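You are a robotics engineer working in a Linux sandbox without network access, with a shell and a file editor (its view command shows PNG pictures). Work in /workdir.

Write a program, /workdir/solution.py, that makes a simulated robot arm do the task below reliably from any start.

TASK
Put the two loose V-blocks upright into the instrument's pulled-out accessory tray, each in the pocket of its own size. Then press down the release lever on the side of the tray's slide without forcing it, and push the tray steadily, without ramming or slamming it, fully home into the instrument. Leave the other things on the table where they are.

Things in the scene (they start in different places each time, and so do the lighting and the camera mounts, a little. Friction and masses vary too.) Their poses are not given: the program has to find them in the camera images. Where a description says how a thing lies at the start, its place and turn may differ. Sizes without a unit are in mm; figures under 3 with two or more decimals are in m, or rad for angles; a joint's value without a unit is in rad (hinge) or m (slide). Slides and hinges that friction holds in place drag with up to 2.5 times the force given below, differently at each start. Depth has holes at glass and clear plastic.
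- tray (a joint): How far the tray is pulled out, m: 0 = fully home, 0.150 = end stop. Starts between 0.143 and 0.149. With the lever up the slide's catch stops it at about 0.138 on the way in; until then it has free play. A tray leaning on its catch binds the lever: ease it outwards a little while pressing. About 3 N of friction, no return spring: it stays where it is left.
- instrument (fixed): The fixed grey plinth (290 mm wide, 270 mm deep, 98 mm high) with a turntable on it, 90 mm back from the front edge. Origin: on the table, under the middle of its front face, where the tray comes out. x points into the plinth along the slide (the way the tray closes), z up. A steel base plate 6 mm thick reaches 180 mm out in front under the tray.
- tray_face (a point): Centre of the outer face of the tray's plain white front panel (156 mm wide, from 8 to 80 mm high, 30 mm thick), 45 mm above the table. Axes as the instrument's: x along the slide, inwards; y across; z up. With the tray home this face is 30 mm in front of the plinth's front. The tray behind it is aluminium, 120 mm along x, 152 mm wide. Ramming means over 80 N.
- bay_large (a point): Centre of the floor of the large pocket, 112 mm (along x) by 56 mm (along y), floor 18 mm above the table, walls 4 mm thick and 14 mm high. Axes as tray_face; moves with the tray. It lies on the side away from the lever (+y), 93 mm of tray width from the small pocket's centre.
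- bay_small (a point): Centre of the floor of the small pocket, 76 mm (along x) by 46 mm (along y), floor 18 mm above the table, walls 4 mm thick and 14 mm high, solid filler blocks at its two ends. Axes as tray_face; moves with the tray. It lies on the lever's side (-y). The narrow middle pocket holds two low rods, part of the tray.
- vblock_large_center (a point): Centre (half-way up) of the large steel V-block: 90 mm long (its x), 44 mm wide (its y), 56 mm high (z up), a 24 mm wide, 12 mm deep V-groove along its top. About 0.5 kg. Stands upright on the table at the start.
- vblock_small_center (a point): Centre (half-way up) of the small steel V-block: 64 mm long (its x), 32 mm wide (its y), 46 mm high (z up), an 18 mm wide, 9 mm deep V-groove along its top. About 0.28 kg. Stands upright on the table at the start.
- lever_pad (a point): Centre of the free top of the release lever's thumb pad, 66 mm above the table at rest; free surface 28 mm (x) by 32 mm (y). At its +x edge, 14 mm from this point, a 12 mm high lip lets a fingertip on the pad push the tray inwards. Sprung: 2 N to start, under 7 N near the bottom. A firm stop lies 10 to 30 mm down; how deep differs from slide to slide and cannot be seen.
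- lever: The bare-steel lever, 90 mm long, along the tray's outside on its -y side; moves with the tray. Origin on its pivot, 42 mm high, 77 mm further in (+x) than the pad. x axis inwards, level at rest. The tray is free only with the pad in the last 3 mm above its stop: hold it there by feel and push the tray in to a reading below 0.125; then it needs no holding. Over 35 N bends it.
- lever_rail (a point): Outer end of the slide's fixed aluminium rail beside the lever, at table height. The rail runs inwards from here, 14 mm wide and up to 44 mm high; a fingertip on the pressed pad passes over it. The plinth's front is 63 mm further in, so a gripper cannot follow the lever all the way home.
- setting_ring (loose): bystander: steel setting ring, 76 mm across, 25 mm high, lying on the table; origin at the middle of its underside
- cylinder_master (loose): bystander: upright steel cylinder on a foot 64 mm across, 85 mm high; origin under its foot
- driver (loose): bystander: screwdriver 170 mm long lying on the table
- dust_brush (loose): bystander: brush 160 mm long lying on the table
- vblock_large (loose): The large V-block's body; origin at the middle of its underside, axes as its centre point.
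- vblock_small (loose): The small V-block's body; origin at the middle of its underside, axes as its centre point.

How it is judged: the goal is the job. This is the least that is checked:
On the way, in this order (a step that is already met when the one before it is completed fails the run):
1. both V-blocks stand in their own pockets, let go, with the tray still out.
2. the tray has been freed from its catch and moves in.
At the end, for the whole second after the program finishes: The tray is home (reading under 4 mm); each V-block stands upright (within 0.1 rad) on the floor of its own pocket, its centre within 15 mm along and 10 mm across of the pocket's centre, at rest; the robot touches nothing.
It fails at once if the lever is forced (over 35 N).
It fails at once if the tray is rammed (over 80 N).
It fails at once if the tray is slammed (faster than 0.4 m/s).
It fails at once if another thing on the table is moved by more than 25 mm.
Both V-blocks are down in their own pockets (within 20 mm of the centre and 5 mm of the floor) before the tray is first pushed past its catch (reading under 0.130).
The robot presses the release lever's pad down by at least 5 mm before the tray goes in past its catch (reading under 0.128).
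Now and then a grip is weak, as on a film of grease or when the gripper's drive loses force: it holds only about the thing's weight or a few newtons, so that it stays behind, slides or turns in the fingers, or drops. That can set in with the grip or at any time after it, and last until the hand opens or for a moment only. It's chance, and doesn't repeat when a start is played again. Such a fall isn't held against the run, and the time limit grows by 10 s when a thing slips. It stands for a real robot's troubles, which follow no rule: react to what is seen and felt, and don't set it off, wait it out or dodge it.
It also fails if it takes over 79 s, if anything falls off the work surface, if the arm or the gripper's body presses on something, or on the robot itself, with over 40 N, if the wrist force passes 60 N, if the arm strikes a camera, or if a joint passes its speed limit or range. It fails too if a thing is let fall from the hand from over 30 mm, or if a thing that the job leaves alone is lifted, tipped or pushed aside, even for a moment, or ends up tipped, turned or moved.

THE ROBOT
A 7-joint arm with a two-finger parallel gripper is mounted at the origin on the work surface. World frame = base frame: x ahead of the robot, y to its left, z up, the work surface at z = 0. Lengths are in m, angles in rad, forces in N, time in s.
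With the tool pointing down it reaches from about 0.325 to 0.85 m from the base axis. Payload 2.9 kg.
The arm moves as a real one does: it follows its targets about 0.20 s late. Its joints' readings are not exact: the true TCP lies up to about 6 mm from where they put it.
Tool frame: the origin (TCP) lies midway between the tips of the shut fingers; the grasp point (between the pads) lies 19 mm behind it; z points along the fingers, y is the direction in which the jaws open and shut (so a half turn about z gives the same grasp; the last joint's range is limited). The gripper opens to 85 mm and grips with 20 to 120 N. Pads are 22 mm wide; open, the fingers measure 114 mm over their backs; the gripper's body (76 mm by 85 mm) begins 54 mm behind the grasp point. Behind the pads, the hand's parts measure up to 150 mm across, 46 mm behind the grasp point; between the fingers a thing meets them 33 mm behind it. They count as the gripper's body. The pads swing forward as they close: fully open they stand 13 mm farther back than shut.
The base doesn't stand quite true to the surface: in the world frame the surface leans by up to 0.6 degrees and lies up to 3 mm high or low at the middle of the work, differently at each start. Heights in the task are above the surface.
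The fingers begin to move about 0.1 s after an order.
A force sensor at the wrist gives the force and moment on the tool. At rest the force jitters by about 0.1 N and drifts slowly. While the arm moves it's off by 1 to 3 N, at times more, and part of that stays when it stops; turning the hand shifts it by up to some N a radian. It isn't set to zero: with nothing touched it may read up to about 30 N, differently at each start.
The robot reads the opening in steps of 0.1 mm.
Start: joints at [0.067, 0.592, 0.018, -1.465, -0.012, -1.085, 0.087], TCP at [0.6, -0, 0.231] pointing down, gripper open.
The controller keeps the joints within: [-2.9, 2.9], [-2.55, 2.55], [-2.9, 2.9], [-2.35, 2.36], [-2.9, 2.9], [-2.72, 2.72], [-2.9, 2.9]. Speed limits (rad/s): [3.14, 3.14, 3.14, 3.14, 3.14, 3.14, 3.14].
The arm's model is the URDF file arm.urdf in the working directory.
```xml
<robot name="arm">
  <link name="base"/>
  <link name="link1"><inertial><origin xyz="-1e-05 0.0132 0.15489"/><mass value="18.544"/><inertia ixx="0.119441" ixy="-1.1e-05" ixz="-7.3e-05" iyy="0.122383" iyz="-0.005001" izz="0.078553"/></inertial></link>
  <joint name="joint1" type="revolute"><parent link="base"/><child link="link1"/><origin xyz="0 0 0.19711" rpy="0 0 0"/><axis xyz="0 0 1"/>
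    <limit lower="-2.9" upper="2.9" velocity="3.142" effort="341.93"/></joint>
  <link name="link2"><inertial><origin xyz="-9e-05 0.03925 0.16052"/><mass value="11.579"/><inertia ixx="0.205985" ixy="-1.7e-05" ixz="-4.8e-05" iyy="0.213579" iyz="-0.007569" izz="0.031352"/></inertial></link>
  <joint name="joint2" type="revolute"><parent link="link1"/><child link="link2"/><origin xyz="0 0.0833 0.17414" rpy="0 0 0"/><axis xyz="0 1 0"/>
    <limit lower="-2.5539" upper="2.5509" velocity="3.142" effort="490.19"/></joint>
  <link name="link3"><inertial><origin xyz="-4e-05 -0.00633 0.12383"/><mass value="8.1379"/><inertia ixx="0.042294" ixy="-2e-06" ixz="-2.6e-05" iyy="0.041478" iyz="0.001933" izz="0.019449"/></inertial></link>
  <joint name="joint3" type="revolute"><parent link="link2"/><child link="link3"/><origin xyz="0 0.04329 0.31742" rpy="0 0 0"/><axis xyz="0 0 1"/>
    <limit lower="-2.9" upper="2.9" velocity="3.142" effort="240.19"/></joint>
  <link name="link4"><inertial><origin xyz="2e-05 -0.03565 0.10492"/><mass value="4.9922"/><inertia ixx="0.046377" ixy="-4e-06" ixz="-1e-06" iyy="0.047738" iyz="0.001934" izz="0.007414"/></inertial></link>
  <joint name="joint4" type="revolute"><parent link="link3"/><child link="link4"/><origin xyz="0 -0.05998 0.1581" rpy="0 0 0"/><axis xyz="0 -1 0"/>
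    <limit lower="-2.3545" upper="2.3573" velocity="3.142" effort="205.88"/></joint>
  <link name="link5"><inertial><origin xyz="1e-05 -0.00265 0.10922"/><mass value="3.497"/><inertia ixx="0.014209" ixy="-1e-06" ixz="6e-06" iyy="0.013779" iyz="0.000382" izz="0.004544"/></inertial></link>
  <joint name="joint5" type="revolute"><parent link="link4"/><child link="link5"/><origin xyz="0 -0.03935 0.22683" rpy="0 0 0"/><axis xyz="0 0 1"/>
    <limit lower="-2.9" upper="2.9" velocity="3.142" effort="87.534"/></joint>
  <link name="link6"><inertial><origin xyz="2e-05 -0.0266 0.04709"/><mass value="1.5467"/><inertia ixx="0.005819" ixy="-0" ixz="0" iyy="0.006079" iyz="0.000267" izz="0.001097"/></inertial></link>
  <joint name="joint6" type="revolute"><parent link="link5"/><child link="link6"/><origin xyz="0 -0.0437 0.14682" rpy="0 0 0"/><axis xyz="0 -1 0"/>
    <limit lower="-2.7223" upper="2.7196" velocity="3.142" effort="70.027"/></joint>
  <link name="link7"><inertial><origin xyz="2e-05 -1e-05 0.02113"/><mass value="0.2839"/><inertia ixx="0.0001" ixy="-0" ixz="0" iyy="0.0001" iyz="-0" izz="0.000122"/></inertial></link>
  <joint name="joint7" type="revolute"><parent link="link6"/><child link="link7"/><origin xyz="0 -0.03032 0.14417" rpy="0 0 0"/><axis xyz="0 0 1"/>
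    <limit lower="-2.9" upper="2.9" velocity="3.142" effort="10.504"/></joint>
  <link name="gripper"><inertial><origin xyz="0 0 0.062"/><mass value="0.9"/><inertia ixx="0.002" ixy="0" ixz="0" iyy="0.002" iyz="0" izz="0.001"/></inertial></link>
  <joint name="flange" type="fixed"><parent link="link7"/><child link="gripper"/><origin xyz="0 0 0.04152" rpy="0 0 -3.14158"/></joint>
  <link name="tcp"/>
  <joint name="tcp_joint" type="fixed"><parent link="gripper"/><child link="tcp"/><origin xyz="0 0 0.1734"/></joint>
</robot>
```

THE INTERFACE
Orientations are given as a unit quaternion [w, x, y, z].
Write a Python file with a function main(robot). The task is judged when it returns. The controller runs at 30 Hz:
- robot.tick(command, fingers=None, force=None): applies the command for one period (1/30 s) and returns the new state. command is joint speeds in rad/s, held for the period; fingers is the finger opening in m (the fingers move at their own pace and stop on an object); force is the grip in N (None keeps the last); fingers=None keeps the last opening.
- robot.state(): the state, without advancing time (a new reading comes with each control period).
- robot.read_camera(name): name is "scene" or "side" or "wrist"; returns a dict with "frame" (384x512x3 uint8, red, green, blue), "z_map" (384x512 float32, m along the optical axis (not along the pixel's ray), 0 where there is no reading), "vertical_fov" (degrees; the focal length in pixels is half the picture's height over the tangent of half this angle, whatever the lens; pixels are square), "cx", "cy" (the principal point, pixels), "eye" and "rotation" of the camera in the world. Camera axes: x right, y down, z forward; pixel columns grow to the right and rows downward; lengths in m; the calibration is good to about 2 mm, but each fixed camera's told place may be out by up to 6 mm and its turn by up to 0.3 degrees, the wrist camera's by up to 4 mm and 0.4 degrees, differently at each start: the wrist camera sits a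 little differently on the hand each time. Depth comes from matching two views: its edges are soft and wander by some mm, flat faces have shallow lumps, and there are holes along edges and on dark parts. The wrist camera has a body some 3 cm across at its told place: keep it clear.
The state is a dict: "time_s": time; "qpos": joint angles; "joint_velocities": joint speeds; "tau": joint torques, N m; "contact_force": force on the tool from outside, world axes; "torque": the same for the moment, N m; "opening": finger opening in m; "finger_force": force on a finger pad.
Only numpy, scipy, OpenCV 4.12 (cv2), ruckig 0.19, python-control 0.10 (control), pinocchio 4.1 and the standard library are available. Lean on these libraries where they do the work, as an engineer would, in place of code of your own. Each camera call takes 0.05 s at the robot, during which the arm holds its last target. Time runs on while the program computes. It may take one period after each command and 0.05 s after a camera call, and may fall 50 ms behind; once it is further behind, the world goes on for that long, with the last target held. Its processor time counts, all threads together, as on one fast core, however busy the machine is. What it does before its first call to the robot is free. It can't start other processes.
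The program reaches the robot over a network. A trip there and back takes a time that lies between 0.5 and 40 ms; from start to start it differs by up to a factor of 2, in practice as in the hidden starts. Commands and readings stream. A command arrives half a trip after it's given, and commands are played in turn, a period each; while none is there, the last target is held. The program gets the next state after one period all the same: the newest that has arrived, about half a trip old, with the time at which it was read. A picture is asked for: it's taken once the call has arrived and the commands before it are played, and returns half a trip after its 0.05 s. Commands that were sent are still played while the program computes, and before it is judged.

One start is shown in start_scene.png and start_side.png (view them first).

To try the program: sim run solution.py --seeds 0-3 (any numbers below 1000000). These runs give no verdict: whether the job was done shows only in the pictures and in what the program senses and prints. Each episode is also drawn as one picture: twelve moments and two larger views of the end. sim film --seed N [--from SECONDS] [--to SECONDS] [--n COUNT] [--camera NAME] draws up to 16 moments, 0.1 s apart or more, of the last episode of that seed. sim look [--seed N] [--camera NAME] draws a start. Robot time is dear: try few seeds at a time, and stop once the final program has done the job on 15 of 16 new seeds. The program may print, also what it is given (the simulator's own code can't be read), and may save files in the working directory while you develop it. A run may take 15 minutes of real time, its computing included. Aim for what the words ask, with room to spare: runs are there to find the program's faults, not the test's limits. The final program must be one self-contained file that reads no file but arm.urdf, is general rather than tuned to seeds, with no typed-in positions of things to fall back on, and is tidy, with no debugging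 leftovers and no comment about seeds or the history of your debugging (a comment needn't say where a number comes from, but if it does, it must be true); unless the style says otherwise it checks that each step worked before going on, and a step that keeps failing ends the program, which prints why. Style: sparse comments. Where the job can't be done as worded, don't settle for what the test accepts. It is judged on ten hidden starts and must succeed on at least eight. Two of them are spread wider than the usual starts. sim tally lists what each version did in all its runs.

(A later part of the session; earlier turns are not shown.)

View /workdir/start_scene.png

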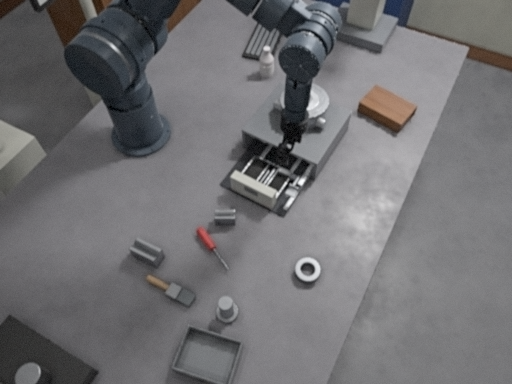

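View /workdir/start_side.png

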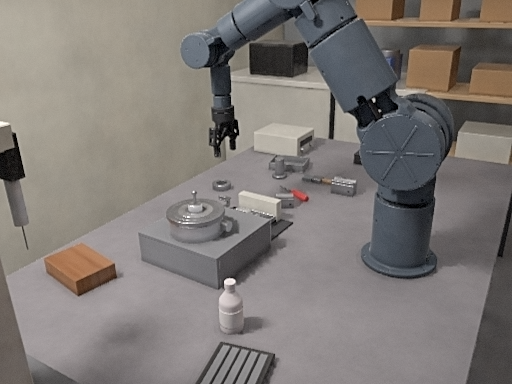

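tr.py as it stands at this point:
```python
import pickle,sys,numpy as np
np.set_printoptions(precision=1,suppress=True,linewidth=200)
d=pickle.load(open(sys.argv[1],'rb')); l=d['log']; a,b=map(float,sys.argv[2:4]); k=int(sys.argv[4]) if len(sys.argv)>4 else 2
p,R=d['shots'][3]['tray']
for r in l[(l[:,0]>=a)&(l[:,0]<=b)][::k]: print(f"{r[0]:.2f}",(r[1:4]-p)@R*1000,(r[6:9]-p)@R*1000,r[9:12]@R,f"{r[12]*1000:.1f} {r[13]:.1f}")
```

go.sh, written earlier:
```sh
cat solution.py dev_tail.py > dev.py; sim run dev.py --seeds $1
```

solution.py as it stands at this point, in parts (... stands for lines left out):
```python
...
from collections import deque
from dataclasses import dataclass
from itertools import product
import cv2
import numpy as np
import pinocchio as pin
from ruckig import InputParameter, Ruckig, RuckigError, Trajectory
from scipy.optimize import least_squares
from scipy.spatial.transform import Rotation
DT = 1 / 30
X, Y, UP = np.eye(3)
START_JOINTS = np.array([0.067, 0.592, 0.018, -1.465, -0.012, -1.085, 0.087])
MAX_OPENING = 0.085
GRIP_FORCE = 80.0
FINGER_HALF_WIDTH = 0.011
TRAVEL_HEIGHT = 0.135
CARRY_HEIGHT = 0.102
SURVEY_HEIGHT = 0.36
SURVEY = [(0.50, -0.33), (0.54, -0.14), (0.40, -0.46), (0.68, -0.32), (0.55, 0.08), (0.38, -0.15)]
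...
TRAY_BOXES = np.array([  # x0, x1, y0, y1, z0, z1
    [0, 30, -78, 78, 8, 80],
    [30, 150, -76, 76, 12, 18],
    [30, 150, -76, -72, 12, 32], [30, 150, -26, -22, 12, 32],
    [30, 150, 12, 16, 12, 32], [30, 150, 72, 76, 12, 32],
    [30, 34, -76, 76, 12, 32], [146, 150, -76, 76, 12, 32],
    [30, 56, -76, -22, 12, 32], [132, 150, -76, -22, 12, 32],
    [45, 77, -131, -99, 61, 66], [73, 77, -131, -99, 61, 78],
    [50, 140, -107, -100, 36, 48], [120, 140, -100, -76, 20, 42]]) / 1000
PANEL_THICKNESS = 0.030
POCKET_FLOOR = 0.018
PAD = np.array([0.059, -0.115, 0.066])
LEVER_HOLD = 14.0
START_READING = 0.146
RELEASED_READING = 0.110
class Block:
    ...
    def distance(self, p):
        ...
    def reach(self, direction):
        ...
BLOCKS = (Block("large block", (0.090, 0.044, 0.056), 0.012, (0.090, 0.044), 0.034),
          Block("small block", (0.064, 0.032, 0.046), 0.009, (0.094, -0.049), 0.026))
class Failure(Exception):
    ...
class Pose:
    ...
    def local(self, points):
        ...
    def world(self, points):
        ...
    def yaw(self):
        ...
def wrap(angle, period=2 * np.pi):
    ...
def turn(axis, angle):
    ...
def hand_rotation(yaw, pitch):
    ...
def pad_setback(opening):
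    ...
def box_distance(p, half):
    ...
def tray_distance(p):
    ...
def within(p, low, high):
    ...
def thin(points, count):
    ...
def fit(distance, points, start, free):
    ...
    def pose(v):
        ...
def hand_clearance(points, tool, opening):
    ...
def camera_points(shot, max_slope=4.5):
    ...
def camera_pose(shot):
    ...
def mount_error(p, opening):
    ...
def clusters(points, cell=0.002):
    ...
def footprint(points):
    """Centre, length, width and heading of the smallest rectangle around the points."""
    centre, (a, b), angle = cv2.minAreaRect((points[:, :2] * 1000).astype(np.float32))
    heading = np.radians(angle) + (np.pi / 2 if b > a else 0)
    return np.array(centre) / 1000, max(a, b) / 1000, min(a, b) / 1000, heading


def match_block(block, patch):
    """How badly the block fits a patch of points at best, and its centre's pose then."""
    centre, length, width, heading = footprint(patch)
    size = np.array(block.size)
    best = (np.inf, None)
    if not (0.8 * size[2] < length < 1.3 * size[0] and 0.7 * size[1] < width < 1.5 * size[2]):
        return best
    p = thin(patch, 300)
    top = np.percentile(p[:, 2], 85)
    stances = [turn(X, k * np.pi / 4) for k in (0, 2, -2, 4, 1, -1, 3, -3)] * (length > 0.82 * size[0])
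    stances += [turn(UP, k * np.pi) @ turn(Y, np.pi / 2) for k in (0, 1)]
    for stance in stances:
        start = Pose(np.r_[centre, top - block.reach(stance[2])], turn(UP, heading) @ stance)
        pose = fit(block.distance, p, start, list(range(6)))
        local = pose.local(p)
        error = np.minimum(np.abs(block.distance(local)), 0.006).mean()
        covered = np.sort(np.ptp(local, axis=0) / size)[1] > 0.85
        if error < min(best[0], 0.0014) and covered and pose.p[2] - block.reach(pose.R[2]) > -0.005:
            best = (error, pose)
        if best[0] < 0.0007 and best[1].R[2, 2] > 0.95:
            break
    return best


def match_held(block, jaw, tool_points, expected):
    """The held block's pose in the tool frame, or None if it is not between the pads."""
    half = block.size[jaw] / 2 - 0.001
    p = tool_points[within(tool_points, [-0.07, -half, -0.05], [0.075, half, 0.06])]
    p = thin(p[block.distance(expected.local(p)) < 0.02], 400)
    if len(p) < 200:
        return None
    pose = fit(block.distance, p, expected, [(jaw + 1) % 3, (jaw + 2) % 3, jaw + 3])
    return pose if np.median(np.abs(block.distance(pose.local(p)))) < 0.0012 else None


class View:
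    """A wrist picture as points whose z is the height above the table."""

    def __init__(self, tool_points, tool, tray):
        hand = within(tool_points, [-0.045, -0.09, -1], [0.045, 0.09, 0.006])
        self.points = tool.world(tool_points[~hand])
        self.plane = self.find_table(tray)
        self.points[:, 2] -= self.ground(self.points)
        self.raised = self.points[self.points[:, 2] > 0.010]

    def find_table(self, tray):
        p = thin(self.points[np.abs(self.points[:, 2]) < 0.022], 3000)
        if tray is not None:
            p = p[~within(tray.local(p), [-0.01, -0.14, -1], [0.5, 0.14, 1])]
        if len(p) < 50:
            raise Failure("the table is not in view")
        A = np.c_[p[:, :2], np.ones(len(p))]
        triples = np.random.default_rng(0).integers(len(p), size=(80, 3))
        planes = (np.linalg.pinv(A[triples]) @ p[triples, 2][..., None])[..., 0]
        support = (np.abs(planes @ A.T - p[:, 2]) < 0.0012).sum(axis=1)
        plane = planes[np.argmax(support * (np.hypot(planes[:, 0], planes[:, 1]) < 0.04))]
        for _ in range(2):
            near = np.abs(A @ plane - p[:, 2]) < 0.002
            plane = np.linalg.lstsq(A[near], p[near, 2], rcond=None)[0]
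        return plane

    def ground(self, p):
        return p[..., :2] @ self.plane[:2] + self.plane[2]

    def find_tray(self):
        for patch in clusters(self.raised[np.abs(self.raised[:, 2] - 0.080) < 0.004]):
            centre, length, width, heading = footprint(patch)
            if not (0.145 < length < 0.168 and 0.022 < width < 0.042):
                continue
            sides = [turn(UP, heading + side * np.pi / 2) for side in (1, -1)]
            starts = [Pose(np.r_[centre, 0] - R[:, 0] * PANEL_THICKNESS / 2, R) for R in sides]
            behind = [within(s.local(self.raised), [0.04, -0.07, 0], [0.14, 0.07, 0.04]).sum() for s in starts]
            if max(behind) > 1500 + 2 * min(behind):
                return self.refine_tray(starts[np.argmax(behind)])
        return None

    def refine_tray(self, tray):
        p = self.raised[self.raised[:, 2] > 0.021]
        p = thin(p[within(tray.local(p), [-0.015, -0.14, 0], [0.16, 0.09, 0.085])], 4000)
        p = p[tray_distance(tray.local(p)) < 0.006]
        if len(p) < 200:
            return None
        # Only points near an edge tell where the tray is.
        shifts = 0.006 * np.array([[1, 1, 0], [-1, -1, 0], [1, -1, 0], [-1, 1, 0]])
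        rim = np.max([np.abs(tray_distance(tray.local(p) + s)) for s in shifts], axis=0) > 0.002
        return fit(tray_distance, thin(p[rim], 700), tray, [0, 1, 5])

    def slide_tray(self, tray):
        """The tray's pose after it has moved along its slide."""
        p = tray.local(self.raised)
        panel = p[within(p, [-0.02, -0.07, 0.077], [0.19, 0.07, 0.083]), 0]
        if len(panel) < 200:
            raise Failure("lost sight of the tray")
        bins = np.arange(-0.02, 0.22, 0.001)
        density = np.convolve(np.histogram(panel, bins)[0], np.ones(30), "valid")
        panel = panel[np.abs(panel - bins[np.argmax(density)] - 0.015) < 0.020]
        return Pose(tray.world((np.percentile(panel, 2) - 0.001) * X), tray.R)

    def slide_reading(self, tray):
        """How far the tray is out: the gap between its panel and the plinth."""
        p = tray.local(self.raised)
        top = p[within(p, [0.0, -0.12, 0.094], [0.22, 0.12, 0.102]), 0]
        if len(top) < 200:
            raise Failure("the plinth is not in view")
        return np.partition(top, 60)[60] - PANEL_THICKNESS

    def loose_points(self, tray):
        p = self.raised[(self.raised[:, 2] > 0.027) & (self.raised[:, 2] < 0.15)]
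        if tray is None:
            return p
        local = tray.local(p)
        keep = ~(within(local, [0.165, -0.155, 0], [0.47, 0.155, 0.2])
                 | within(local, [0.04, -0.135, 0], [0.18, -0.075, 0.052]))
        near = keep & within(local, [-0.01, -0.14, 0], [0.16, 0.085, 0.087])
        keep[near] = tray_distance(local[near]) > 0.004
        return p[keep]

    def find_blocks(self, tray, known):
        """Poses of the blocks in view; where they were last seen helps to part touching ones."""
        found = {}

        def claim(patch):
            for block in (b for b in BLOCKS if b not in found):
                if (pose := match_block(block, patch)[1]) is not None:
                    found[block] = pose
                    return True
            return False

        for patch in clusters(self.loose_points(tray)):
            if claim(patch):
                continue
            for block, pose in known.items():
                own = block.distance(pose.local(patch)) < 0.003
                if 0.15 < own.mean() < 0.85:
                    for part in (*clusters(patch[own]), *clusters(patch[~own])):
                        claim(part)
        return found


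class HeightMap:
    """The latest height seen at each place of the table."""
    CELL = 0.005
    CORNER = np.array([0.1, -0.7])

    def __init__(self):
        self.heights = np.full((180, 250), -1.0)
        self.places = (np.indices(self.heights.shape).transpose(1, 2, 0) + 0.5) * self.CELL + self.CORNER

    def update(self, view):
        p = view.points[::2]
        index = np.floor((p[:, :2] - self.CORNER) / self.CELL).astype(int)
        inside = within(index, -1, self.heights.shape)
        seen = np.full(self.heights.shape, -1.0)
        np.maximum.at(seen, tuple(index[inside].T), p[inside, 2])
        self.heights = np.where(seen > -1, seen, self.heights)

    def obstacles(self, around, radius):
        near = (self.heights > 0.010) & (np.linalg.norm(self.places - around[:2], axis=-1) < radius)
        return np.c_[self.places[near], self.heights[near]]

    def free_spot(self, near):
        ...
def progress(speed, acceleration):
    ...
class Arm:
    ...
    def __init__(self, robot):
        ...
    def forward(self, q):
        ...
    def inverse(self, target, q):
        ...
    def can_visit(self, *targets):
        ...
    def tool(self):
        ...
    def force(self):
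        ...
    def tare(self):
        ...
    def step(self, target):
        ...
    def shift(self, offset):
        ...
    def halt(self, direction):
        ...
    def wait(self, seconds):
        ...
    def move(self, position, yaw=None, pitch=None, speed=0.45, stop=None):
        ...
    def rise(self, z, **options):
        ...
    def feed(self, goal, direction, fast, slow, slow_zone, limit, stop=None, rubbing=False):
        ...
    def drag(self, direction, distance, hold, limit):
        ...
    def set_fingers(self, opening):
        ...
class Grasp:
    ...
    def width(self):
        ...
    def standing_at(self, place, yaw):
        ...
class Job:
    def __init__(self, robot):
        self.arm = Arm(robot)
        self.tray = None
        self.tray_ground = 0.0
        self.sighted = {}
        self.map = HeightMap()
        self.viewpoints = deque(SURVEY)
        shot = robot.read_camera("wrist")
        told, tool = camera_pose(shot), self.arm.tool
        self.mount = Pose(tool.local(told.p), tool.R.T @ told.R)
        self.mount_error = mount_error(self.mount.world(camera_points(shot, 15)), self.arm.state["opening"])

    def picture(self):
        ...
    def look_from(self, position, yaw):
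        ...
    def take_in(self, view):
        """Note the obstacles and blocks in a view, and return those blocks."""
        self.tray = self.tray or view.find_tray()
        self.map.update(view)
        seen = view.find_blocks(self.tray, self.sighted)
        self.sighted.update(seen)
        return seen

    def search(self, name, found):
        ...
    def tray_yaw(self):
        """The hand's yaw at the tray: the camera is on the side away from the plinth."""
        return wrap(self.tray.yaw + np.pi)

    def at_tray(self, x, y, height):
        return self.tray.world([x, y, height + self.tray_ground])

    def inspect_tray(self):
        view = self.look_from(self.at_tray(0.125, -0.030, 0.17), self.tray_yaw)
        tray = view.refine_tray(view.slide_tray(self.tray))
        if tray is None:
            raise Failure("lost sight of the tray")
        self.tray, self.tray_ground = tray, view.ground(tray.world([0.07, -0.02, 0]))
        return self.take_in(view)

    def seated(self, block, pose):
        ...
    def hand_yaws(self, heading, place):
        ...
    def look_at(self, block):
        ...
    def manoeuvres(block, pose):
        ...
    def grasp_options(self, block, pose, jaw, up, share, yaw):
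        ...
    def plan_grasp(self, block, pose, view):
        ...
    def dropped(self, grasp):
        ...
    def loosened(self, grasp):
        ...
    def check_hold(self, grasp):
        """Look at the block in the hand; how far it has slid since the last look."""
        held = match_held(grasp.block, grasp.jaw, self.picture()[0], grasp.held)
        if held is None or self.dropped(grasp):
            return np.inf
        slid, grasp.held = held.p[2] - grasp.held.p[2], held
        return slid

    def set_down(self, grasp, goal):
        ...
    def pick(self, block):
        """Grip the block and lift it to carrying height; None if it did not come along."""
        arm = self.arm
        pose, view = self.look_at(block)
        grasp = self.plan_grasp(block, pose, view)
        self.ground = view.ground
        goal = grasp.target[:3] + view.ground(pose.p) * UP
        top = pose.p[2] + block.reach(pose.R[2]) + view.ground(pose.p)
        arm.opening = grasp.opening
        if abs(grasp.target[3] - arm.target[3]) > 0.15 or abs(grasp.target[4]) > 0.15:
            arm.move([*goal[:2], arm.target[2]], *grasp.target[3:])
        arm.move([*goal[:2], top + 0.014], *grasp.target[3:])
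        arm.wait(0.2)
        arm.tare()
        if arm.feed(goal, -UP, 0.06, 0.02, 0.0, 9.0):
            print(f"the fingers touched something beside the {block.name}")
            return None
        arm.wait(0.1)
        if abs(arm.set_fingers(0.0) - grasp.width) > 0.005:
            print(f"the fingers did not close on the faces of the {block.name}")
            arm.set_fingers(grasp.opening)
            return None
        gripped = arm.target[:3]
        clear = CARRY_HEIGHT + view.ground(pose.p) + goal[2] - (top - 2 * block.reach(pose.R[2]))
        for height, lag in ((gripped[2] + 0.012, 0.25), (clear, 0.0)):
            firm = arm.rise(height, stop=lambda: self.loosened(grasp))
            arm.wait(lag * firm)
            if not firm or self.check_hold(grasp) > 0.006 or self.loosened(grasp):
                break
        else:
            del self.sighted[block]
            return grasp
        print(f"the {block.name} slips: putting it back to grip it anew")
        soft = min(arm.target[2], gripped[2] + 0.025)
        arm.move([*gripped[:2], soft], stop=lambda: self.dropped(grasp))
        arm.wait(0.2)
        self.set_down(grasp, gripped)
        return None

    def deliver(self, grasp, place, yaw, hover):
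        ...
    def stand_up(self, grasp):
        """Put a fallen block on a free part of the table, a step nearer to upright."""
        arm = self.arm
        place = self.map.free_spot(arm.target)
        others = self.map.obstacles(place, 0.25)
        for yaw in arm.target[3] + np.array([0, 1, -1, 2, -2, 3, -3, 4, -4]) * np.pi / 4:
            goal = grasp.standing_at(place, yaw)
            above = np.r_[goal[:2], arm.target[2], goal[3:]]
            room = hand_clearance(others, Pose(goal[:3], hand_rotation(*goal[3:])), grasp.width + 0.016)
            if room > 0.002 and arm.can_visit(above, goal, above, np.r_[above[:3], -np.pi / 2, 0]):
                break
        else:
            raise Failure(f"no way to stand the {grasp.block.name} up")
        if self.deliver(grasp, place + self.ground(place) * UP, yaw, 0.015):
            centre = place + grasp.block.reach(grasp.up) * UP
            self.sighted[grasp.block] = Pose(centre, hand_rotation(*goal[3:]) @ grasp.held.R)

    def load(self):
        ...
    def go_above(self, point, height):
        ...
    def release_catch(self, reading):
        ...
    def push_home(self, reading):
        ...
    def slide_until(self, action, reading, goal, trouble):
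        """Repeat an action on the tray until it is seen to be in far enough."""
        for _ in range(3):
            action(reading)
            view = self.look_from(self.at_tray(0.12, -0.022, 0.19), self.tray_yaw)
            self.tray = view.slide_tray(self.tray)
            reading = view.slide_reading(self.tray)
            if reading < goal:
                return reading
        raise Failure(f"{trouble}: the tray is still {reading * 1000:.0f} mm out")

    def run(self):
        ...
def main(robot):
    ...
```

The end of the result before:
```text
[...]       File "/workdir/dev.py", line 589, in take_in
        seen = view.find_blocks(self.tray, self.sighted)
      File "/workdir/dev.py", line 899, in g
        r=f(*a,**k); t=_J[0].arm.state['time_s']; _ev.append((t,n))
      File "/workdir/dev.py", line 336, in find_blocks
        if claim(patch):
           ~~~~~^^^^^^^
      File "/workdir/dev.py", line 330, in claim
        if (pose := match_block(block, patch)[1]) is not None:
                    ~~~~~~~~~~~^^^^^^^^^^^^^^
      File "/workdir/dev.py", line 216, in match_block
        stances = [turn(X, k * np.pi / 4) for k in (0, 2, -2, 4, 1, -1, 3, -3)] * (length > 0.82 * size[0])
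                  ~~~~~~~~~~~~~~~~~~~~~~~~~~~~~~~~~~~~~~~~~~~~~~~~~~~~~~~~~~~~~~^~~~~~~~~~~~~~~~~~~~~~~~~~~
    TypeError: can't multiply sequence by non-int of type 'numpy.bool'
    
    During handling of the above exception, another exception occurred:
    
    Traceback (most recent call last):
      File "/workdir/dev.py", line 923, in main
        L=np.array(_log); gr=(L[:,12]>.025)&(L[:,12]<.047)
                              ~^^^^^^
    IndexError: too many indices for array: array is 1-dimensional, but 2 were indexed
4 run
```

```bash
cd /workdir; python3 - <<'E'
s=open('solution.py').read()
s=s.replace('''    stances = [turn(X, k * np.pi / 4) for k in (0, 2, -2, 4, 1, -1, 3, -3)] * (length > 0.82 * size[0])
    stances += [turn(UP, k * np.pi) @ turn(Y, np.pi / 2) for k in (0, 1)]
''','''    if length > 0.82 * size[0]:
        stances = [turn(X, k * np.pi / 4) for k in (0, 2, -2, 4, 1, -1, 3, -3)]
    else:
        stances = [turn(UP, k * np.pi) @ turn(Y, np.pi / 2) for k in (0, 1)]
''')
open('solution.py','w').write(s)
E
cat > replay.py <<'E'
import pickle,glob,sys,time
from solution import *
import solution
np.set_printoptions(precision=1,suppress=True,linewidth=200)
def view(c):
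    m=Pose(*c['mount']); told=camera_pose(c); R=told.R@m.R.T; tool=Pose(told.p-R@m.p,R); tray=c['tray'] and Pose(*c['tray'])
    return View(m.world(camera_points(c))-c['err'],tool,tray),tray
if __name__=='__main__':
  errs=[]; mb=solution.match_block
  def w(b,p):
    r=mb(b,p)
    if r[1] is not None: errs.append(r[0])
    return r
  solution.match_block=w
  for f in sorted(glob.glob('data/r*.pkl'))[2:]:
    d=pickle.load(open(f,'rb')); out=''; 
    held=[t for t,n in d['ev'] if n=='match_held']
    for c in d['shots'][1:]:
        if any(abs(c['t']-t)<.2 for t in held): continue
        t0=time.process_time(); v,tray=view(c); ft=v.find_tray(); tray=tray or ft; b=v.find_blocks(tray,{}); dt=time.process_time()-t0
        out+=f" [{c['t']:.0f}{'T' if ft else ''} "+''.join(k.name[0]+('' if p.R[2,2]>.99 else f'!!{p.p*1000}{p.R[2]}') for k,p in b.items())+(f' {dt:.2f}s' if dt>.2 else '')+']'
    print(f[5:],out)
  print(np.percentile(errs,[5,50,95,100])*1000)
E
OMP_NUM_THREADS=1 python3 replay.py
```

```text
r24765494.pkl  [0T sl] [2 ] [4T sl] [5 l] [15 l] [17 s] [26 ls] [37T l] [46T ]
r24767979.pkl  [0T s] [2 ] [4T ls] [5 l] [16 l] [18 s] [28 ls] [38T l] [47T ]
r24768493.pkl  [0T ] [2 ] [4 ls] [5 l] [15 l] [17 s] [26 ls] [37T l] [46T ]
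r24770701.pkl  [0T l] [2 ] [4T sl] [5 l] [15 l] [17 s] [27T ls] [38T l] [47T ]
r24821524.pkl  [0T s] [2 ] [4 ls] [5 l] [14 l] [16 s] [25 ls] [35T l] [44T ]
r24828015.pkl  [0T l] [2 ] [4 sl] [5 l] [15 l] [17 s] [27 ls] [36T l] [45T ]
r24829729.pkl  [0T s] [2 ] [4T ls] [5 ls] [15T l] [17 s] [27 ls] [39T l] [47T ]
r24834737.pkl  [0T s] [2 ] [4T ls] [5 ls] [15 l] [17 sl] [26 ls] [36T ls] [46T ls] [56T ls]
r24921061.pkl  [0T s] [2 ] [4T ls] [5 ls]
r24922435.pkl  [0T l] [2 ] [4 sl] [5 l]
r24960391.pkl  [0T ] [2 ] [3T sl] [5 sl] [14 l] [16 s] [25 ls] [35T l] [44T ]
r24962067.pkl  [0 ] [2 ls] [3T l] [5 ] [6 l] [16 l] [18 s] [28 ls] [38T l] [46T ]
r24973413.pkl  [0 s] [2T ls] [3 ] [5 l] [15 l] [16 s] [25 ls] [35T l] [44T ]
r24977450.pkl  [0T ] [2 ] [4 sl] [5 s!![ 560.1 -427.4   53. ][-1. -0.  0.]l] [15 l] [17 s] [26 ls] [36T l] [45T ]
r24978318.pkl  [0 s!![451.9 100.9  14.7][ 0. -1. -0.]l] [2 sl!![494.4 -28.   51.9][-0.  0. -1.]] [3T l] [5T ] [6 l]
r25027222.pkl  [0T ] [2 ] [4 l] [5 sl] [15 l] [17 ] [18T l] [20 s] [22 s] [27 s] [36 ls] [46T ls] [55T ]
[0.4 0.5 0.7 1.2]
```

```bash
cd /workdir; python3 - <<'E'
s=open('solution.py').read()
def rep(a,b,n=1):
    global s
    assert s.count(a)>=1,a
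    s=s.replace(a,b)
def between(a,b,new):
    global s
    i=s.index(a); j=s.index(b,i); s=s[:i]+new+s[j:]
between('def match_block','def match_held','''def match_block(block, patch, may_lie, highest_support):
    """The pose of the block's centre if a patch of points shows it, else None."""
    centre, length, width, heading = footprint(patch)
    size = np.array(block.size)
    if not (0.8 * size[2] < length < 1.3 * size[0] and 0.7 * size[1] < width < 1.5 * size[2]):
        return None
    if not may_lie:
        stances = [np.eye(3)]
    elif length > 0.82 * size[0]:
        stances = [turn(X, k * np.pi / 4) for k in (0, 2, -2, 4, 1, -1, 3, -3)]
    else:
        stances = [turn(UP, k * np.pi) @ turn(Y, np.pi / 2) for k in (0, 1)]
    p = thin(patch, 300)
    top = np.percentile(p[:, 2], 85)
    best, least = None, 0.0012
    for stance in stances:
        start = Pose(np.r_[centre, top - block.reach(stance[2])], turn(UP, heading) @ stance)
        pose = fit(block.distance, p, start, list(range(6)))
        local = pose.local(p)
        error = np.minimum(np.abs(block.distance(local)), 0.006).mean()
        covered = np.sort(np.ptp(local, axis=0) / size)[1] > 0.85
        supported = -0.005 < pose.p[2] - block.reach(pose.R[2]) < highest_support
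        upright = pose.R[2, 2] > 0.98
        if error < least and covered and supported and (upright or may_lie):
            best, least = pose, error
            if upright and error < 0.0008:
                break
    return best


''')
between('    def find_blocks','        for patch in clusters(self.loose','''    def find_blocks(self, tray, known, handled):
        """Poses of the blocks in view; where they were last seen helps to part touching ones."""
        found = {}

        def claim(patch):
            on_tray = tray is not None and within(tray.local(patch[0]), [-0.06, -0.2, 0], [0.24, 0.15, 1])
            for block in (b for b in BLOCKS if b not in found):
                moved = block in handled
                pose = match_block(block, patch, moved, 0.1 if moved and on_tray else 0.012)
                if pose is not None:
                    found[block] = pose
                    return True
            return False

''')
rep("view.find_blocks(self.tray, self.sighted)","view.find_blocks(self.tray, self.sighted, self.handled)")
rep("        self.sighted = {}\n","        self.sighted = {}\n        self.handled = set()\n")
rep("        self.ground = view.ground\n","        self.handled.add(block)\n")
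rep("place + self.ground(place) * UP","place + self.map.ground(place) * UP")
rep("        self.heights = np.where(seen > -1, seen, self.heights)\n","        self.heights = np.where(seen > -1, seen, self.heights)\n        self.levels = np.where(seen > -1, view.ground(self.places), self.levels)\n\n    def ground(self, place):\n        return self.levels[tuple(((place[:2] - self.CORNER) / self.CELL).astype(int))]\n")
rep("        self.places = (","        self.levels = np.zeros_like(self.heights)\n        self.places = (")
rep('"""The latest height seen at each place of the table."""','"""The table\'s level, and the height of what stands on it, as last seen at each place."""')
rep('''    def inspect_tray(self):
        view = self.look_from(self.at_tray(0.125, -0.030, 0.17), self.tray_yaw)
''','''    def look_at_tray(self):
        return self.look_from(self.at_tray(0.098, -0.022, 0.19), self.tray_yaw)

    def inspect_tray(self):
        view = self.look_at_tray()
''')
rep("view = self.look_from(self.at_tray(0.12, -0.022, 0.19), self.tray_yaw)","view = self.look_at_tray()")
open('solution.py','w').write(s)
r=open('replay.py').read()
r=r.replace("def w(b,p):\n    r=mb(b,p)\n    if r[1] is not None: errs.append(r[0])","def w(*a):\n    r=mb(*a)\n    errs.append(0)").replace("tray,{})","tray,{},set(BLOCKS) if tray else set())")
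open('replay.py','w').write(r)
E
OMP_NUM_THREADS=1 python3 replay.py && sh go.sh 7,11,16,17 > out.txt; grep -v -E "mount_error|feed: False|release_catch" out.txt
```

```text
r24765494.pkl  [0T sl] [2 ] [4T sl] [5 l] [15 l] [17 s] [26 ls] [37T l] [46T ]
r24767979.pkl  [0T s] [2 ] [4T ls] [5 l] [16 l] [18 s] [28 ls] [38T l] [47T ]
r24768493.pkl  [0T ] [2 ] [4 ls] [5 l] [15 l] [17 s] [26 ls] [37T l] [46T ]
r24770701.pkl  [0T l] [2 ] [4T sl] [5 l] [15 l] [17 s] [27T ls] [38T l] [47T ]
r24821524.pkl  [0T s] [2 ] [4 ls] [5 l] [14 l] [16 s] [25 ls] [35T l] [44T ]
r24828015.pkl  [0T l] [2 ] [4 sl] [5 l] [15 l] [17 s] [27 ls] [36T l] [45T ]
r24829729.pkl  [0T s] [2 ] [4T ls] [5 ls] [15T l] [17 s] [27 ls] [39T l] [47T ]
r24834737.pkl  [0T s] [2 ] [4T ls] [5 ls] [15 l] [17 sl] [26 ls] [36T ls] [46T ls] [56T ls]
r24921061.pkl  [0T s] [2 ] [4T ls] [5 ls]
r24922435.pkl  [0T l] [2 ] [4 sl] [5 l]
r24960391.pkl  [0T ] [2 ] [3T sl] [5 sl] [14 l] [16 s] [25 ls] [35T l] [44T ]
r24962067.pkl  [0 ] [2 ls] [3T l] [5 ] [6 l] [16 l] [18 s] [28 ls] [38T l] [46T ]
r24973413.pkl  [0 s] [2T ls] [3 ] [5 l] [15 l] [16 s] [25 ls] [35T l] [44T ]
r24977450.pkl  [0T ] [2 ] [4 sl] [5 l] [15 l] [17 s] [26 ls] [36T l] [45T ]
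r24978318.pkl  [0 l] [2 sl] [3T l] [5T ] [6 l]
r25027222.pkl  [0T ] [2 ] [4 l] [5 sl] [15 l] [17 ] [18T l] [20 s] [22 s] [27 s] [36 ls] [46T ls] [55T ]
[0. 0. 0. 0.]
seed 7: ran (48.73 s, 0.32 s of it while the program computed)
  peaks (forces smoothed over 0.04 s; joint_speed as a share of its limit): {'wrist_N': 27.66, 'joint_speed': 0.46}
  printed:
      0.0 refine_tray: P[519.2 -66.2   0. ] yaw83.6 tilt0.0
      0.0 find_blocks: s P[ 478.6 -132.    23. ] yaw23.1 tilt0.6 T[-69.9  33.   23. ]
      2.0 refine_tray: P[519.9 -65.1   0. ] yaw83.4 tilt0.0
      2.0 find_blocks: 
      3.9 find_blocks: l P[ 362.9 -232.9   28.4] yaw85.4 tilt0.3 T[-184.7  136.7   28.4] | s P[ 477.7 -131.5   22.8] yaw22.4 tilt0.6 T[-70.8  34.3  22.8]
      5.4 find_blocks: l P[ 364.6 -232.1   28.2] yaw84.4 tilt0.2 T[-183.7  135.    28.2] | s P[ 477.9 -131.2   23. ] yaw23.2 tilt0.8 T[-70.4  34.1  23. ]
      5.4 plan_grasp: jaw1 up[0. 0. 1.] tgt[ 364.6 -232.1   19.7][-95.6  -0. ] open62 held[ 0.   0.  -8.5] pocket=True
      8.3 match_held: P[-0.3 -0.  -7.9] yaw-180.0 tilt0.6
      9.1 match_held: P[-0.4 -0.  -7.9] yaw-180.0 tilt0.5
     11.5 match_held: P[-0.3 -0.  -7.9] yaw-180.0 tilt0.4
     13.1 feed: True left [-0.1  0.2 -6. ] F[-2.5  1.1  9.9]
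     15.3 refine_tray: P[520.1 -65.2   0. ] yaw83.4 tilt0.0
     15.3 find_blocks: l P[486.3  29.   46.2] yaw83.7 tilt0.5 T[89.7 44.3 46.2]
     16.9 find_blocks: s P[ 478.6 -131.6   23.1] yaw23.6 tilt0.4 T[-70.7  33.6  23.1] | l P[486.1  28.4  46.2] yaw83.6 tilt0.4 T[89.1 44.4 46.2]
     16.9 plan_grasp: jaw1 up[0. 0. 1.] tgt[ 478.6 -131.6   19.1][-156.4    0. ] open50 held[ 0.  0. -4.] pocket=True
     19.6 match_held: P[-0.2  0.  -3.8] yaw180.0 tilt0.9
     20.4 match_held: P[-0.3  0.  -3.8] yaw180.0 tilt0.8
     22.7 match_held: P[-0.4  0.  -3.7] yaw180.0 tilt0.7
     24.2 feed: True left [-0.6 -0.1 -7. ] F[-1.7  1.3  8.2]
     26.3 refine_tray: P[519.9 -65.5   0. ] yaw83.4 tilt0.0
     26.3 find_blocks: l P[486.3  29.3  46.3] yaw83.6 tilt0.5 T[90.3 44.3 46.3] | s P[580.2  23.3  41.3] yaw84.3 tilt0.2 T[ 95.1 -49.7  41.3]
     33.1 feed: True left [ -1.2  -2.1 -10.6] F[-1.5  3.3 12.1]
     36.2 drag: True
     38.6 slide_reading: 109.2
     45.2 feed: True left [ 3.6 10.4  0.8] F[ -0.4 -17.6  -1.6]
     47.4 slide_reading: -0.1
    done: both blocks are in their pockets and the tray is home
    dips []
    log data/r25354260.pkl
seed 11: ran (50.02 s, 0.3 s of it while the program computed)
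  peaks (forces smoothed over 0.04 s; joint_speed as a share of its limit): {'wrist_N': 34.34, 'joint_speed': 0.53}
  printed:
      0.0 refine_tray: P[501.  -80.5   0. ] yaw78.7 tilt0.0
      0.0 find_blocks: l P[ 495.3 -169.2   28. ] yaw3.3 tilt0.2 T[-88.1 -11.8  28. ]
      2.1 refine_tray: P[500.4 -79.2   0. ] yaw78.8 tilt0.0
      2.1 find_blocks: 
      4.2 find_blocks: l P[ 494.8 -169.9   28.1] yaw3.1 tilt0.2 T[-90.1 -12.1  28.1]
      4.2 plan_grasp: jaw1 up[0. 0. 1.] tgt[ 494.8 -169.9   19.6][3.1 0. ] open62 held[ 0.   0.  -8.5] pocket=True
      7.1 match_held: P[ 4.1  0.  -8.8] yaw0.0 tilt0.6
      7.8 match_held: P[ 4.   0.  -8.9] yaw0.0 tilt0.7
     10.4 match_held: P[ 4.2  0.  -8.9] yaw0.0 tilt0.7
     12.1 feed: True left [ 0.4  0.3 -5.9] F[-2.6  0.3 10. ]
     14.2 refine_tray: P[500. -79.   0.] yaw78.6 tilt0.0
     14.2 find_blocks: l P[473.7  17.7  46.1] yaw79.1 tilt0.5 T[89.6 44.9 46.1]
     16.0 find_blocks: s P[ 311.7 -390.1   22.9] yaw29.7 tilt0.6 T[-342.1  123.3   22.9]
     17.6 find_blocks: s P[ 312.9 -390.2   23.1] yaw29.4 tilt0.3 T[-342.   122.1   23.1]
     17.6 plan_grasp: jaw1 up[0. 0. 1.] tgt[ 312.9 -390.2   19.2][-150.6    0. ] open50 held[ 0.  0. -4.] pocket=True
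     20.3 match_held: P[-0.3  0.  -3.3] yaw180.0 tilt0.2
     21.1 match_held: P[-0.4  0.  -3.4] yaw180.0 tilt0.0
     23.7 match_held: P[-0.3  0.  -3.3] yaw180.0 tilt0.2
     25.3 feed: True left [-0.9 -0.1 -6.3] F[-1.2  1.1  7.6]
     27.4 refine_tray: P[500.4 -79.1   0. ] yaw78.8 tilt0.0
     27.4 find_blocks: l P[473.8  17.8  46.2] yaw79.1 tilt0.9 T[89.9 44.9 46.2] | s P[567.2   3.8  41.1] yaw78.6 tilt0.8 T[ 94.3 -49.4  41.1]
     34.3 feed: True left [ -2.1  -1.7 -10.1] F[-1.7  3.  11.6]
     37.5 drag: True
     39.9 slide_reading: 109.6
     46.5 feed: True left [4.4 9.9 1.2] F[ -1.6 -17.3  -1.3]
     48.7 slide_reading: 0.5
    done: both blocks are in their pockets and the tray is home
    dips []
    log data/r25359822.pkl
seed 16: ran (46.89 s, 0.27 s of it while the program computed)
  peaks (forces smoothed over 0.04 s; joint_speed as a share of its limit): {'wrist_N': 22.52, 'joint_speed': 0.32}
  printed:
      0.0 find_blocks: l P[ 675.7 -120.2   28. ] yaw66.4 tilt0.3
      1.9 find_blocks: s P[ 434.4 -266.3   23. ] yaw89.0 tilt0.4 | l P[ 675.2 -122.6   27.9] yaw66.1 tilt0.2
      3.2 refine_tray: P[465.3 -47.2   0. ] yaw86.1 tilt0.0
      3.2 find_blocks: l P[ 675.8 -121.2   27.9] yaw66.8 tilt0.9 T[ -59.5 -215.1   27.9]
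      4.8 refine_tray: P[465.8 -45.4   0. ] yaw86.1 tilt0.0
      4.8 find_blocks: 
      6.3 find_blocks: l P[ 675.5 -119.4   27.9] yaw66.6 tilt0.2 T[ -59.4 -214.4   27.9]
      6.3 plan_grasp: jaw1 up[0. 0. 1.] tgt[ 675.5 -119.4   19.5][-113.4   -0. ] open62 held[ 0.   0.  -8.5] pocket=True
      9.2 match_held: P[ 1.8 -0.  -7.4] yaw180.0 tilt0.2
      9.9 match_held: P[ 1.6 -0.  -7.5] yaw180.0 tilt0.2
     12.1 match_held: P[ 1.7 -0.  -7.5] yaw180.0 tilt0.2
     13.9 feed: True left [-0.   0.1 -5. ] F[-2.9  1.3 16.4]
     16.0 refine_tray: P[465.6 -45.5   0. ] yaw86.1 tilt0.0
     16.0 find_blocks: l P[428.4  48.1  45.9] yaw85.9 tilt0.0 T[90.9 43.4 45.9]
     17.7 find_blocks: s P[ 434.6 -266.5   22.9] yaw88.9 tilt0.2 T[-222.7   15.9   22.9]
     17.7 plan_grasp: jaw1 up[0. 0. 1.] tgt[ 434.6 -266.5   18.8][-91.1  -0. ] open50 held[ 0.  0. -4.] pocket=True
     20.4 match_held: P[-0.7 -0.  -3.1] yaw180.0 tilt0.4
     21.2 match_held: P[-0.9 -0.  -3.1] yaw180.0 tilt0.4
     23.4 match_held: P[-0.8 -0.  -3.1] yaw180.0 tilt0.5
     25.1 feed: True left [-0.   0.9 -5.4] F[-2.8  3.5  9.9]
     27.2 refine_tray: P[465.5 -45.3   0. ] yaw85.6 tilt0.0
     27.2 find_blocks: l P[428.5  48.4  45.9] yaw86.4 tilt0.3 T[90.6 44.  45.9] | s P[521.3  44.1  40.9] yaw85.6 tilt0.1 T[ 93.4 -48.8  40.9]
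     31.8 feed: True left [ -0.4  -5.1 -27.6] F[-2.1 -1.4 13.4]
     34.7 drag: True
     36.9 slide_reading: 107.4
     43.4 feed: True left [ 4.3 10.2  1.7] F[  0.5 -18.2  -2.7]
     45.5 slide_reading: -0.0
    done: both blocks are in their pockets and the tray is home
    dips []
    log data/r25353941.pkl
seed 17: ran (48.41 s, 0.22 s of it while the program computed)
  peaks (forces smoothed over 0.04 s; joint_speed as a share of its limit): {'wrist_N': 20.75, 'joint_speed': 0.61}
  printed:
      0.0 find_blocks: l P[ 549.1 -193.3   27.9] yaw59.3 tilt0.3
      1.9 find_blocks: s P[ 438.1 -318.6   22.8] yaw138.6 tilt0.6 | l P[ 547.9 -195.1   27.9] yaw58.5 tilt0.9
      3.2 refine_tray: P[ 481.3 -102.     0. ] yaw86.4 tilt0.0
      3.2 find_blocks: l P[ 549.8 -192.3   28. ] yaw58.6 tilt0.1 T[-85.8 -73.9  28. ]
      4.6 refine_tray: P[ 481.9 -100.5    0. ] yaw86.3 tilt0.0
      4.6 find_blocks: 
      6.1 find_blocks: l P[ 548.9 -193.2   28. ] yaw59.6 tilt0.5 T[-88.2 -72.9  28. ]
      6.1 plan_grasp: jaw1 up[0. 0. 1.] tgt[ 548.9 -193.2   19.7][-120.4   -0. ] open62 held[ 0.   0.  -8.3] pocket=True
      8.9 match_held: P[-0.1 -0.  -7.4] yaw-180.0 tilt0.2
      9.7 match_held: P[-0.3 -0.  -7.5] yaw-180.0 tilt0.3
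     11.9 match_held: P[-0.2 -0.  -7.4] yaw-180.0 tilt0.1
     13.6 feed: True left [-0.5 -0.3 -5.3] F[-2.4  2.2 12.5]
     15.7 refine_tray: P[ 481.7 -100.3    0. ] yaw86.2 tilt0.0
     15.7 find_blocks: l P[443.5  -7.   46. ] yaw85.9 tilt0.3 T[90.6 44.3 46. ]
     17.4 find_blocks: s P[ 437.9 -317.4   23. ] yaw140.8 tilt0.2 T[-219.5   29.2   23. ]
     17.4 plan_grasp: jaw1 up[0. 0. 1.] tgt[ 437.9 -317.4   18.9][-39.2   0. ] open50 held[ 0.   0.  -4.1] pocket=True
     20.2 match_held: P[ 5.2 -0.  -4.5] yaw180.0 tilt0.5
     20.9 match_held: P[ 5.1 -0.  -4.6] yaw180.0 tilt0.7
     23.4 match_held: P[ 5.2 -0.  -4.6] yaw180.0 tilt0.7
     25.0 feed: True left [ 0.   0.1 -6.4] F[-1.8  0.8  9.3]
     27.0 refine_tray: P[ 481.6 -100.     0. ] yaw86.1 tilt0.0
     27.0 find_blocks: l P[443.9  -7.2  46. ] yaw86.0 tilt0.1 T[90. 44. 46.] | s P[536.4 -10.3  41.1] yaw86.1 tilt0.1 T[ 93.3 -48.5  41.1]
     32.7 feed: True left [ -0.9  -5.9 -18.7] F[-1.1  4.6 10.7]
     35.9 drag: True
     38.3 slide_reading: 114.6
     44.9 feed: True left [ 3.5 10.1  0.4] F[  1.3 -18.2  -8.7]
     47.1 slide_reading: 0.4
    done: both blocks are in their pockets and the tray is home
    dips []
    log data/r25353563.pkl
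seed 7 drawn, picture: /workdir/pics/film_31_7.png
seed 11 drawn, picture: /workdir/pics/film_31_11.png
seed 16 drawn, picture: /workdir/pics/film_31_16.png
seed 17 drawn, picture: /workdir/pics/film_31_17.png
4 run
```

```bash
cd /workdir; cat > pk.py <<'E'
import pickle,sys,numpy as np
for f in sys.argv[1:]:
    d=pickle.load(open(f,'rb')); l=d['log']; F=np.linalg.norm(l[:,9:12],axis=1); t=l[:,0]
    ev=d['ev']; b=[x for x,n in ev if n=='release_catch']; a=max([x for x,n in ev if n=='find_blocks'])
    m=t<a; print(f,'load %.0f@%.1f'%(F[m].max(),t[m][F[m].argmax()]),end=' ')
    if b:
        m=(t>a)&(t<b[-1]+.5); print('lever %.0f@%.1f'%(F[m].max(),t[m][F[m].argmax()]),end=' ')
        m=t>b[-1]+.5; print('push %.0f'%F[m].max(),end='')
    print()
E
python3 pk.py data/r2535*.pkl; python3 tr.py data/r25353563.pkl 18.6 20.3 2; python3 tr.py data/r25359822.pkl 5.9 7.1 2; python3 tr.py data/r25359822.pkl 33.8 38 3; sim film --seed 11 --from 29 --to 38 --n 6 --camera wrist
```

```text
data/r25353563.pkl load 43@8.3 lever 19@35.5 push 22
data/r25353941.pkl load 45@19.8 lever 21@33.6 push 19
data/r25354260.pkl load 62@7.6 lever 19@36.1 push 19
data/r25359822.pkl load 59@19.7 lever 20@35.8 push 18
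5.92 [-90.1 -11.7  20.2] [-89.9 -10.3  30.7] [ 0.6 -0.5  0.5] 62.2 0.0
5.99 [-90.2 -12.   18.3] [-89.9  -9.9  26.6] [ 0.2 -0.2  0.4] 62.2 0.0
6.06 [-90.2 -12.   18.3] [-89.8  -9.4  22.8] [ 0.3 -0.1  0.5] 62.2 0.0
6.12 [-90.2 -12.   18.3] [-89.8  -8.6  19.7] [ 0.1 -0.2  0.5] 62.2 0.0
6.19 [-90.2 -12.   18.3] [-89.8  -8.   18. ] [0.4 0.  0.5] 62.2 0.0
6.26 [-90.2 -12.   18.3] [-89.8  -7.9  17.5] [ 0.3 -0.1  0.4] 54.0 0.0
6.33 [-90.2 -12.   18.3] [-90.1  -8.1  17.7] [-2.2  0.3  7.2] 44.0 6.1
6.39 [-90.2 -12.   18.3] [-90.1 -10.2  18.4] [-0.3 -0.8 -3.5] 43.2 83.0
6.46 [-90.2 -12.   18.4] [-89.9 -10.3  18.2] [ 0.2 -0.6 -5. ] 43.2 83.2
6.53 [-90.2 -12.   19.8] [-89.8 -11.   18.5] [ 0.5 -0.1 -4.4] 43.2 83.2
6.59 [-90.2 -12.   23.6] [-89.8 -11.2  18.6] [ 0.6  0.3 -4.7] 43.2 83.2
6.66 [-90.2 -12.   27.9] [-89.9 -11.9  19. ] [ 0.4 -0.  -4.4] 43.2 83.2
6.72 [-90.2 -12.   30.1] [-89.8 -12.4  19.1] [ 0.4 -0.1 -4.7] 43.2 83.2
6.79 [-90.2 -12.   30.3] [-89.6 -12.5  19.4] [ 0.2 -1.2 -5.6] 43.2 83.2
6.86 [-90.2 -12.   30.3] [-89.6 -10.7  21.3] [ 0.6  0.7 -5.1] 43.2 83.2
6.92 [-90.2 -12.   30.3] [-89.9 -10.6  24.3] [-0.1 -0.4 -4. ] 43.2 83.2
6.99 [-90.2 -12.   30.3] [-90.1 -11.9  27. ] [ 0.2 -0.6 -4.3] 43.2 83.2
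7.06 [-90.2 -12.   30.3] [-90.1 -12.6  28.7] [ 0.3 -0.3 -4.2] 43.2 83.2
33.82 [  49.6 -114.1   34.3] [  50.3 -116.1   36.6] [1.8 0.9 5.6] -0.0 2.2
33.92 [  49.4 -114.1   33.5] [  50.2 -116.2   35.8] [1.8 0.8 5.9] -0.0 2.3
34.02 [  49.3 -114.    32.7] [  50.1 -116.2   35.1] [1.7 0.9 6. ] -0.0 2.3
34.12 [  49.1 -114.    31.9] [  50.  -116.3   34.3] [1.5 0.9 6.1] -0.0 2.3
34.22 [  49.  -114.    31.1] [  49.9 -116.3   33.6] [2.3 1.3 8.4] -0.0 3.4
34.32 [  49.5 -114.    32.4] [  49.9 -116.4   33.3] [ 3.1  2.7 13.7] -0.0 5.5
34.42 [  49.5 -114.    32.4] [  49.9 -116.4   33.3] [ 3.4  2.8 13.2] -0.0 5.3
34.52 [  49.5 -114.    32.4] [  49.9 -116.4   33.3] [ 3.7  2.6 13.5] -0.0 5.3
34.62 [  50.1 -114.    32.4] [  49.9 -116.4   33.3] [ 4.   2.5 13.5] -0.0 5.4
34.72 [  51.3 -114.    32.4] [  50.  -116.3   33.4] [ 2.1  1.9 12.9] -0.0 5.5
34.82 [  52.9 -114.    32.3] [  50.  -116.3   33.4] [ 0.5  1.  11.5] -0.0 5.2
34.92 [  54.5 -114.    32.2] [  50.1 -116.3   33.5] [-2.8 -0.2  9.7] -0.0 5.0
35.02 [  56.1 -114.    32. ] [  50.3 -116.2   33.7] [-5.  -1.2  8.1] -0.0 4.7
35.12 [  57.7 -114.    31.7] [  51.6 -116.1   33.7] [-4.8 -1.9  7.5] -0.0 4.3
35.22 [  59.3 -114.    31.5] [  53.2 -116.1   33.4] [-4.4 -2.6 12.5] -0.0 6.7
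35.32 [  60.9 -114.    31.5] [  54.2 -116.    33.2] [-5.7 -3.4 15.2] -0.0 8.1
35.42 [  62.5 -114.    31.5] [  55.4 -116.    33.2] [-5.8 -4.  15.8] -0.0 8.5
35.52 [  64.1 -114.    31.6] [  56.9 -115.9   33.2] [-5.6 -5.1 16.7] -0.0 8.8
35.62 [  65.7 -114.    31.7] [  58.3 -115.9   33.2] [-5.7 -5.6 17.1] -0.0 9.0
35.72 [  67.3 -114.    31.9] [  59.8 -115.8   33.1] [-5.5 -6.5 17.5] -0.0 9.0
35.82 [  68.9 -114.    32. ] [  61.4 -115.9   33.2] [-5.7 -5.3 16.6] -0.0 8.5
35.92 [  70.5 -114.    32.1] [  63.1 -115.9   33.2] [-5.6 -4.5 16.6] -0.0 8.6
36.02 [  72.1 -114.    32.2] [  64.7 -116.    33.2] [-5.9 -4.1 16.2] -0.0 8.5
36.12 [  73.7 -114.    32.3] [  66.4 -116.    33.2] [-6.3 -3.8 16.4] -0.0 8.6
36.22 [  75.3 -114.    32.4] [  68.3 -116.    33.2] [-5.9 -3.2 16.3] -0.0 8.5
36.32 [  76.9 -114.    32.5] [  69.9 -116.    33.2] [-5.6 -2.6 16.1] -0.0 8.5
36.42 [  78.5 -114.    32.5] [  71.4 -116.1   33.2] [-5.7 -2.1 15.9] -0.0 8.5
36.52 [  80.1 -114.    32.6] [  73.  -116.1   33.2] [-5.5 -1.7 16.1] -0.0 8.5
36.62 [  81.7 -114.    32.7] [  74.6 -116.2   33.2] [-5.9 -0.8 16.1] -0.0 8.5
36.72 [  83.3 -114.    32.8] [  76.2 -116.2   33.2] [-5.7 -0.3 16.1] -0.0 8.5
36.82 [  84.9 -114.    32.9] [  77.9 -116.2   33.2] [-6.3  0.1 15.9] -0.0 8.5
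36.92 [  86.5 -114.    33. ] [  79.5 -116.3   33.2] [-6.4  0.7 15.9] -0.0 8.6
37.02 [  88.1 -114.    33. ] [  81.4 -116.3   33.1] [-5.9  1.3 16.1] -0.0 8.6
37.12 [  89.7 -114.    33.1] [  83.1 -116.3   33.1] [-5.8  1.8 16.2] -0.0 8.6
37.22 [  91.3 -114.    33.2] [  84.7 -116.4   33.1] [-5.9  2.4 16.7] -0.0 8.7
37.32 [  92.4 -114.    33.3] [  86.3 -116.3   33.2] [-5.6  1.8 16. ] -0.0 8.4
37.42 [  92.4 -114.    33.3] [  87.9 -116.3   33.2] [-5.2  1.2 14.7] -0.0 7.8
37.52 [  92.4 -114.    33.4] [  88.8 -116.3   33.2] [-5.2  1.3 14.4] -0.0 7.7
37.62 [  91.9 -114.2   36.5] [  89.  -116.3   33.2] [-5.2  1.  14.4] -0.0 7.6
37.72 [  90.7 -114.7   44.1] [  89.1 -116.1   33.3] [-4.7 -0.7 12.4] -0.0 6.6
37.82 [  89.4 -115.2   52. ] [  89.  -115.8   33.7] [-4.3 -5.8  6.7] -0.0 3.9
37.92 [  88.2 -115.7   59.9] [  89.  -113.7   35.7] [-3.2 -4.9  4.2] 0.0 2.9
picture: /workdir/pics/part_0_11.png
Traceback (most recent call last):
  File "/workdir/tr.py", line 4, in <module>
    p,R=d['shots'][3]['tray']
    ^^^
TypeError: cannot unpack non-iterable NoneType object
```

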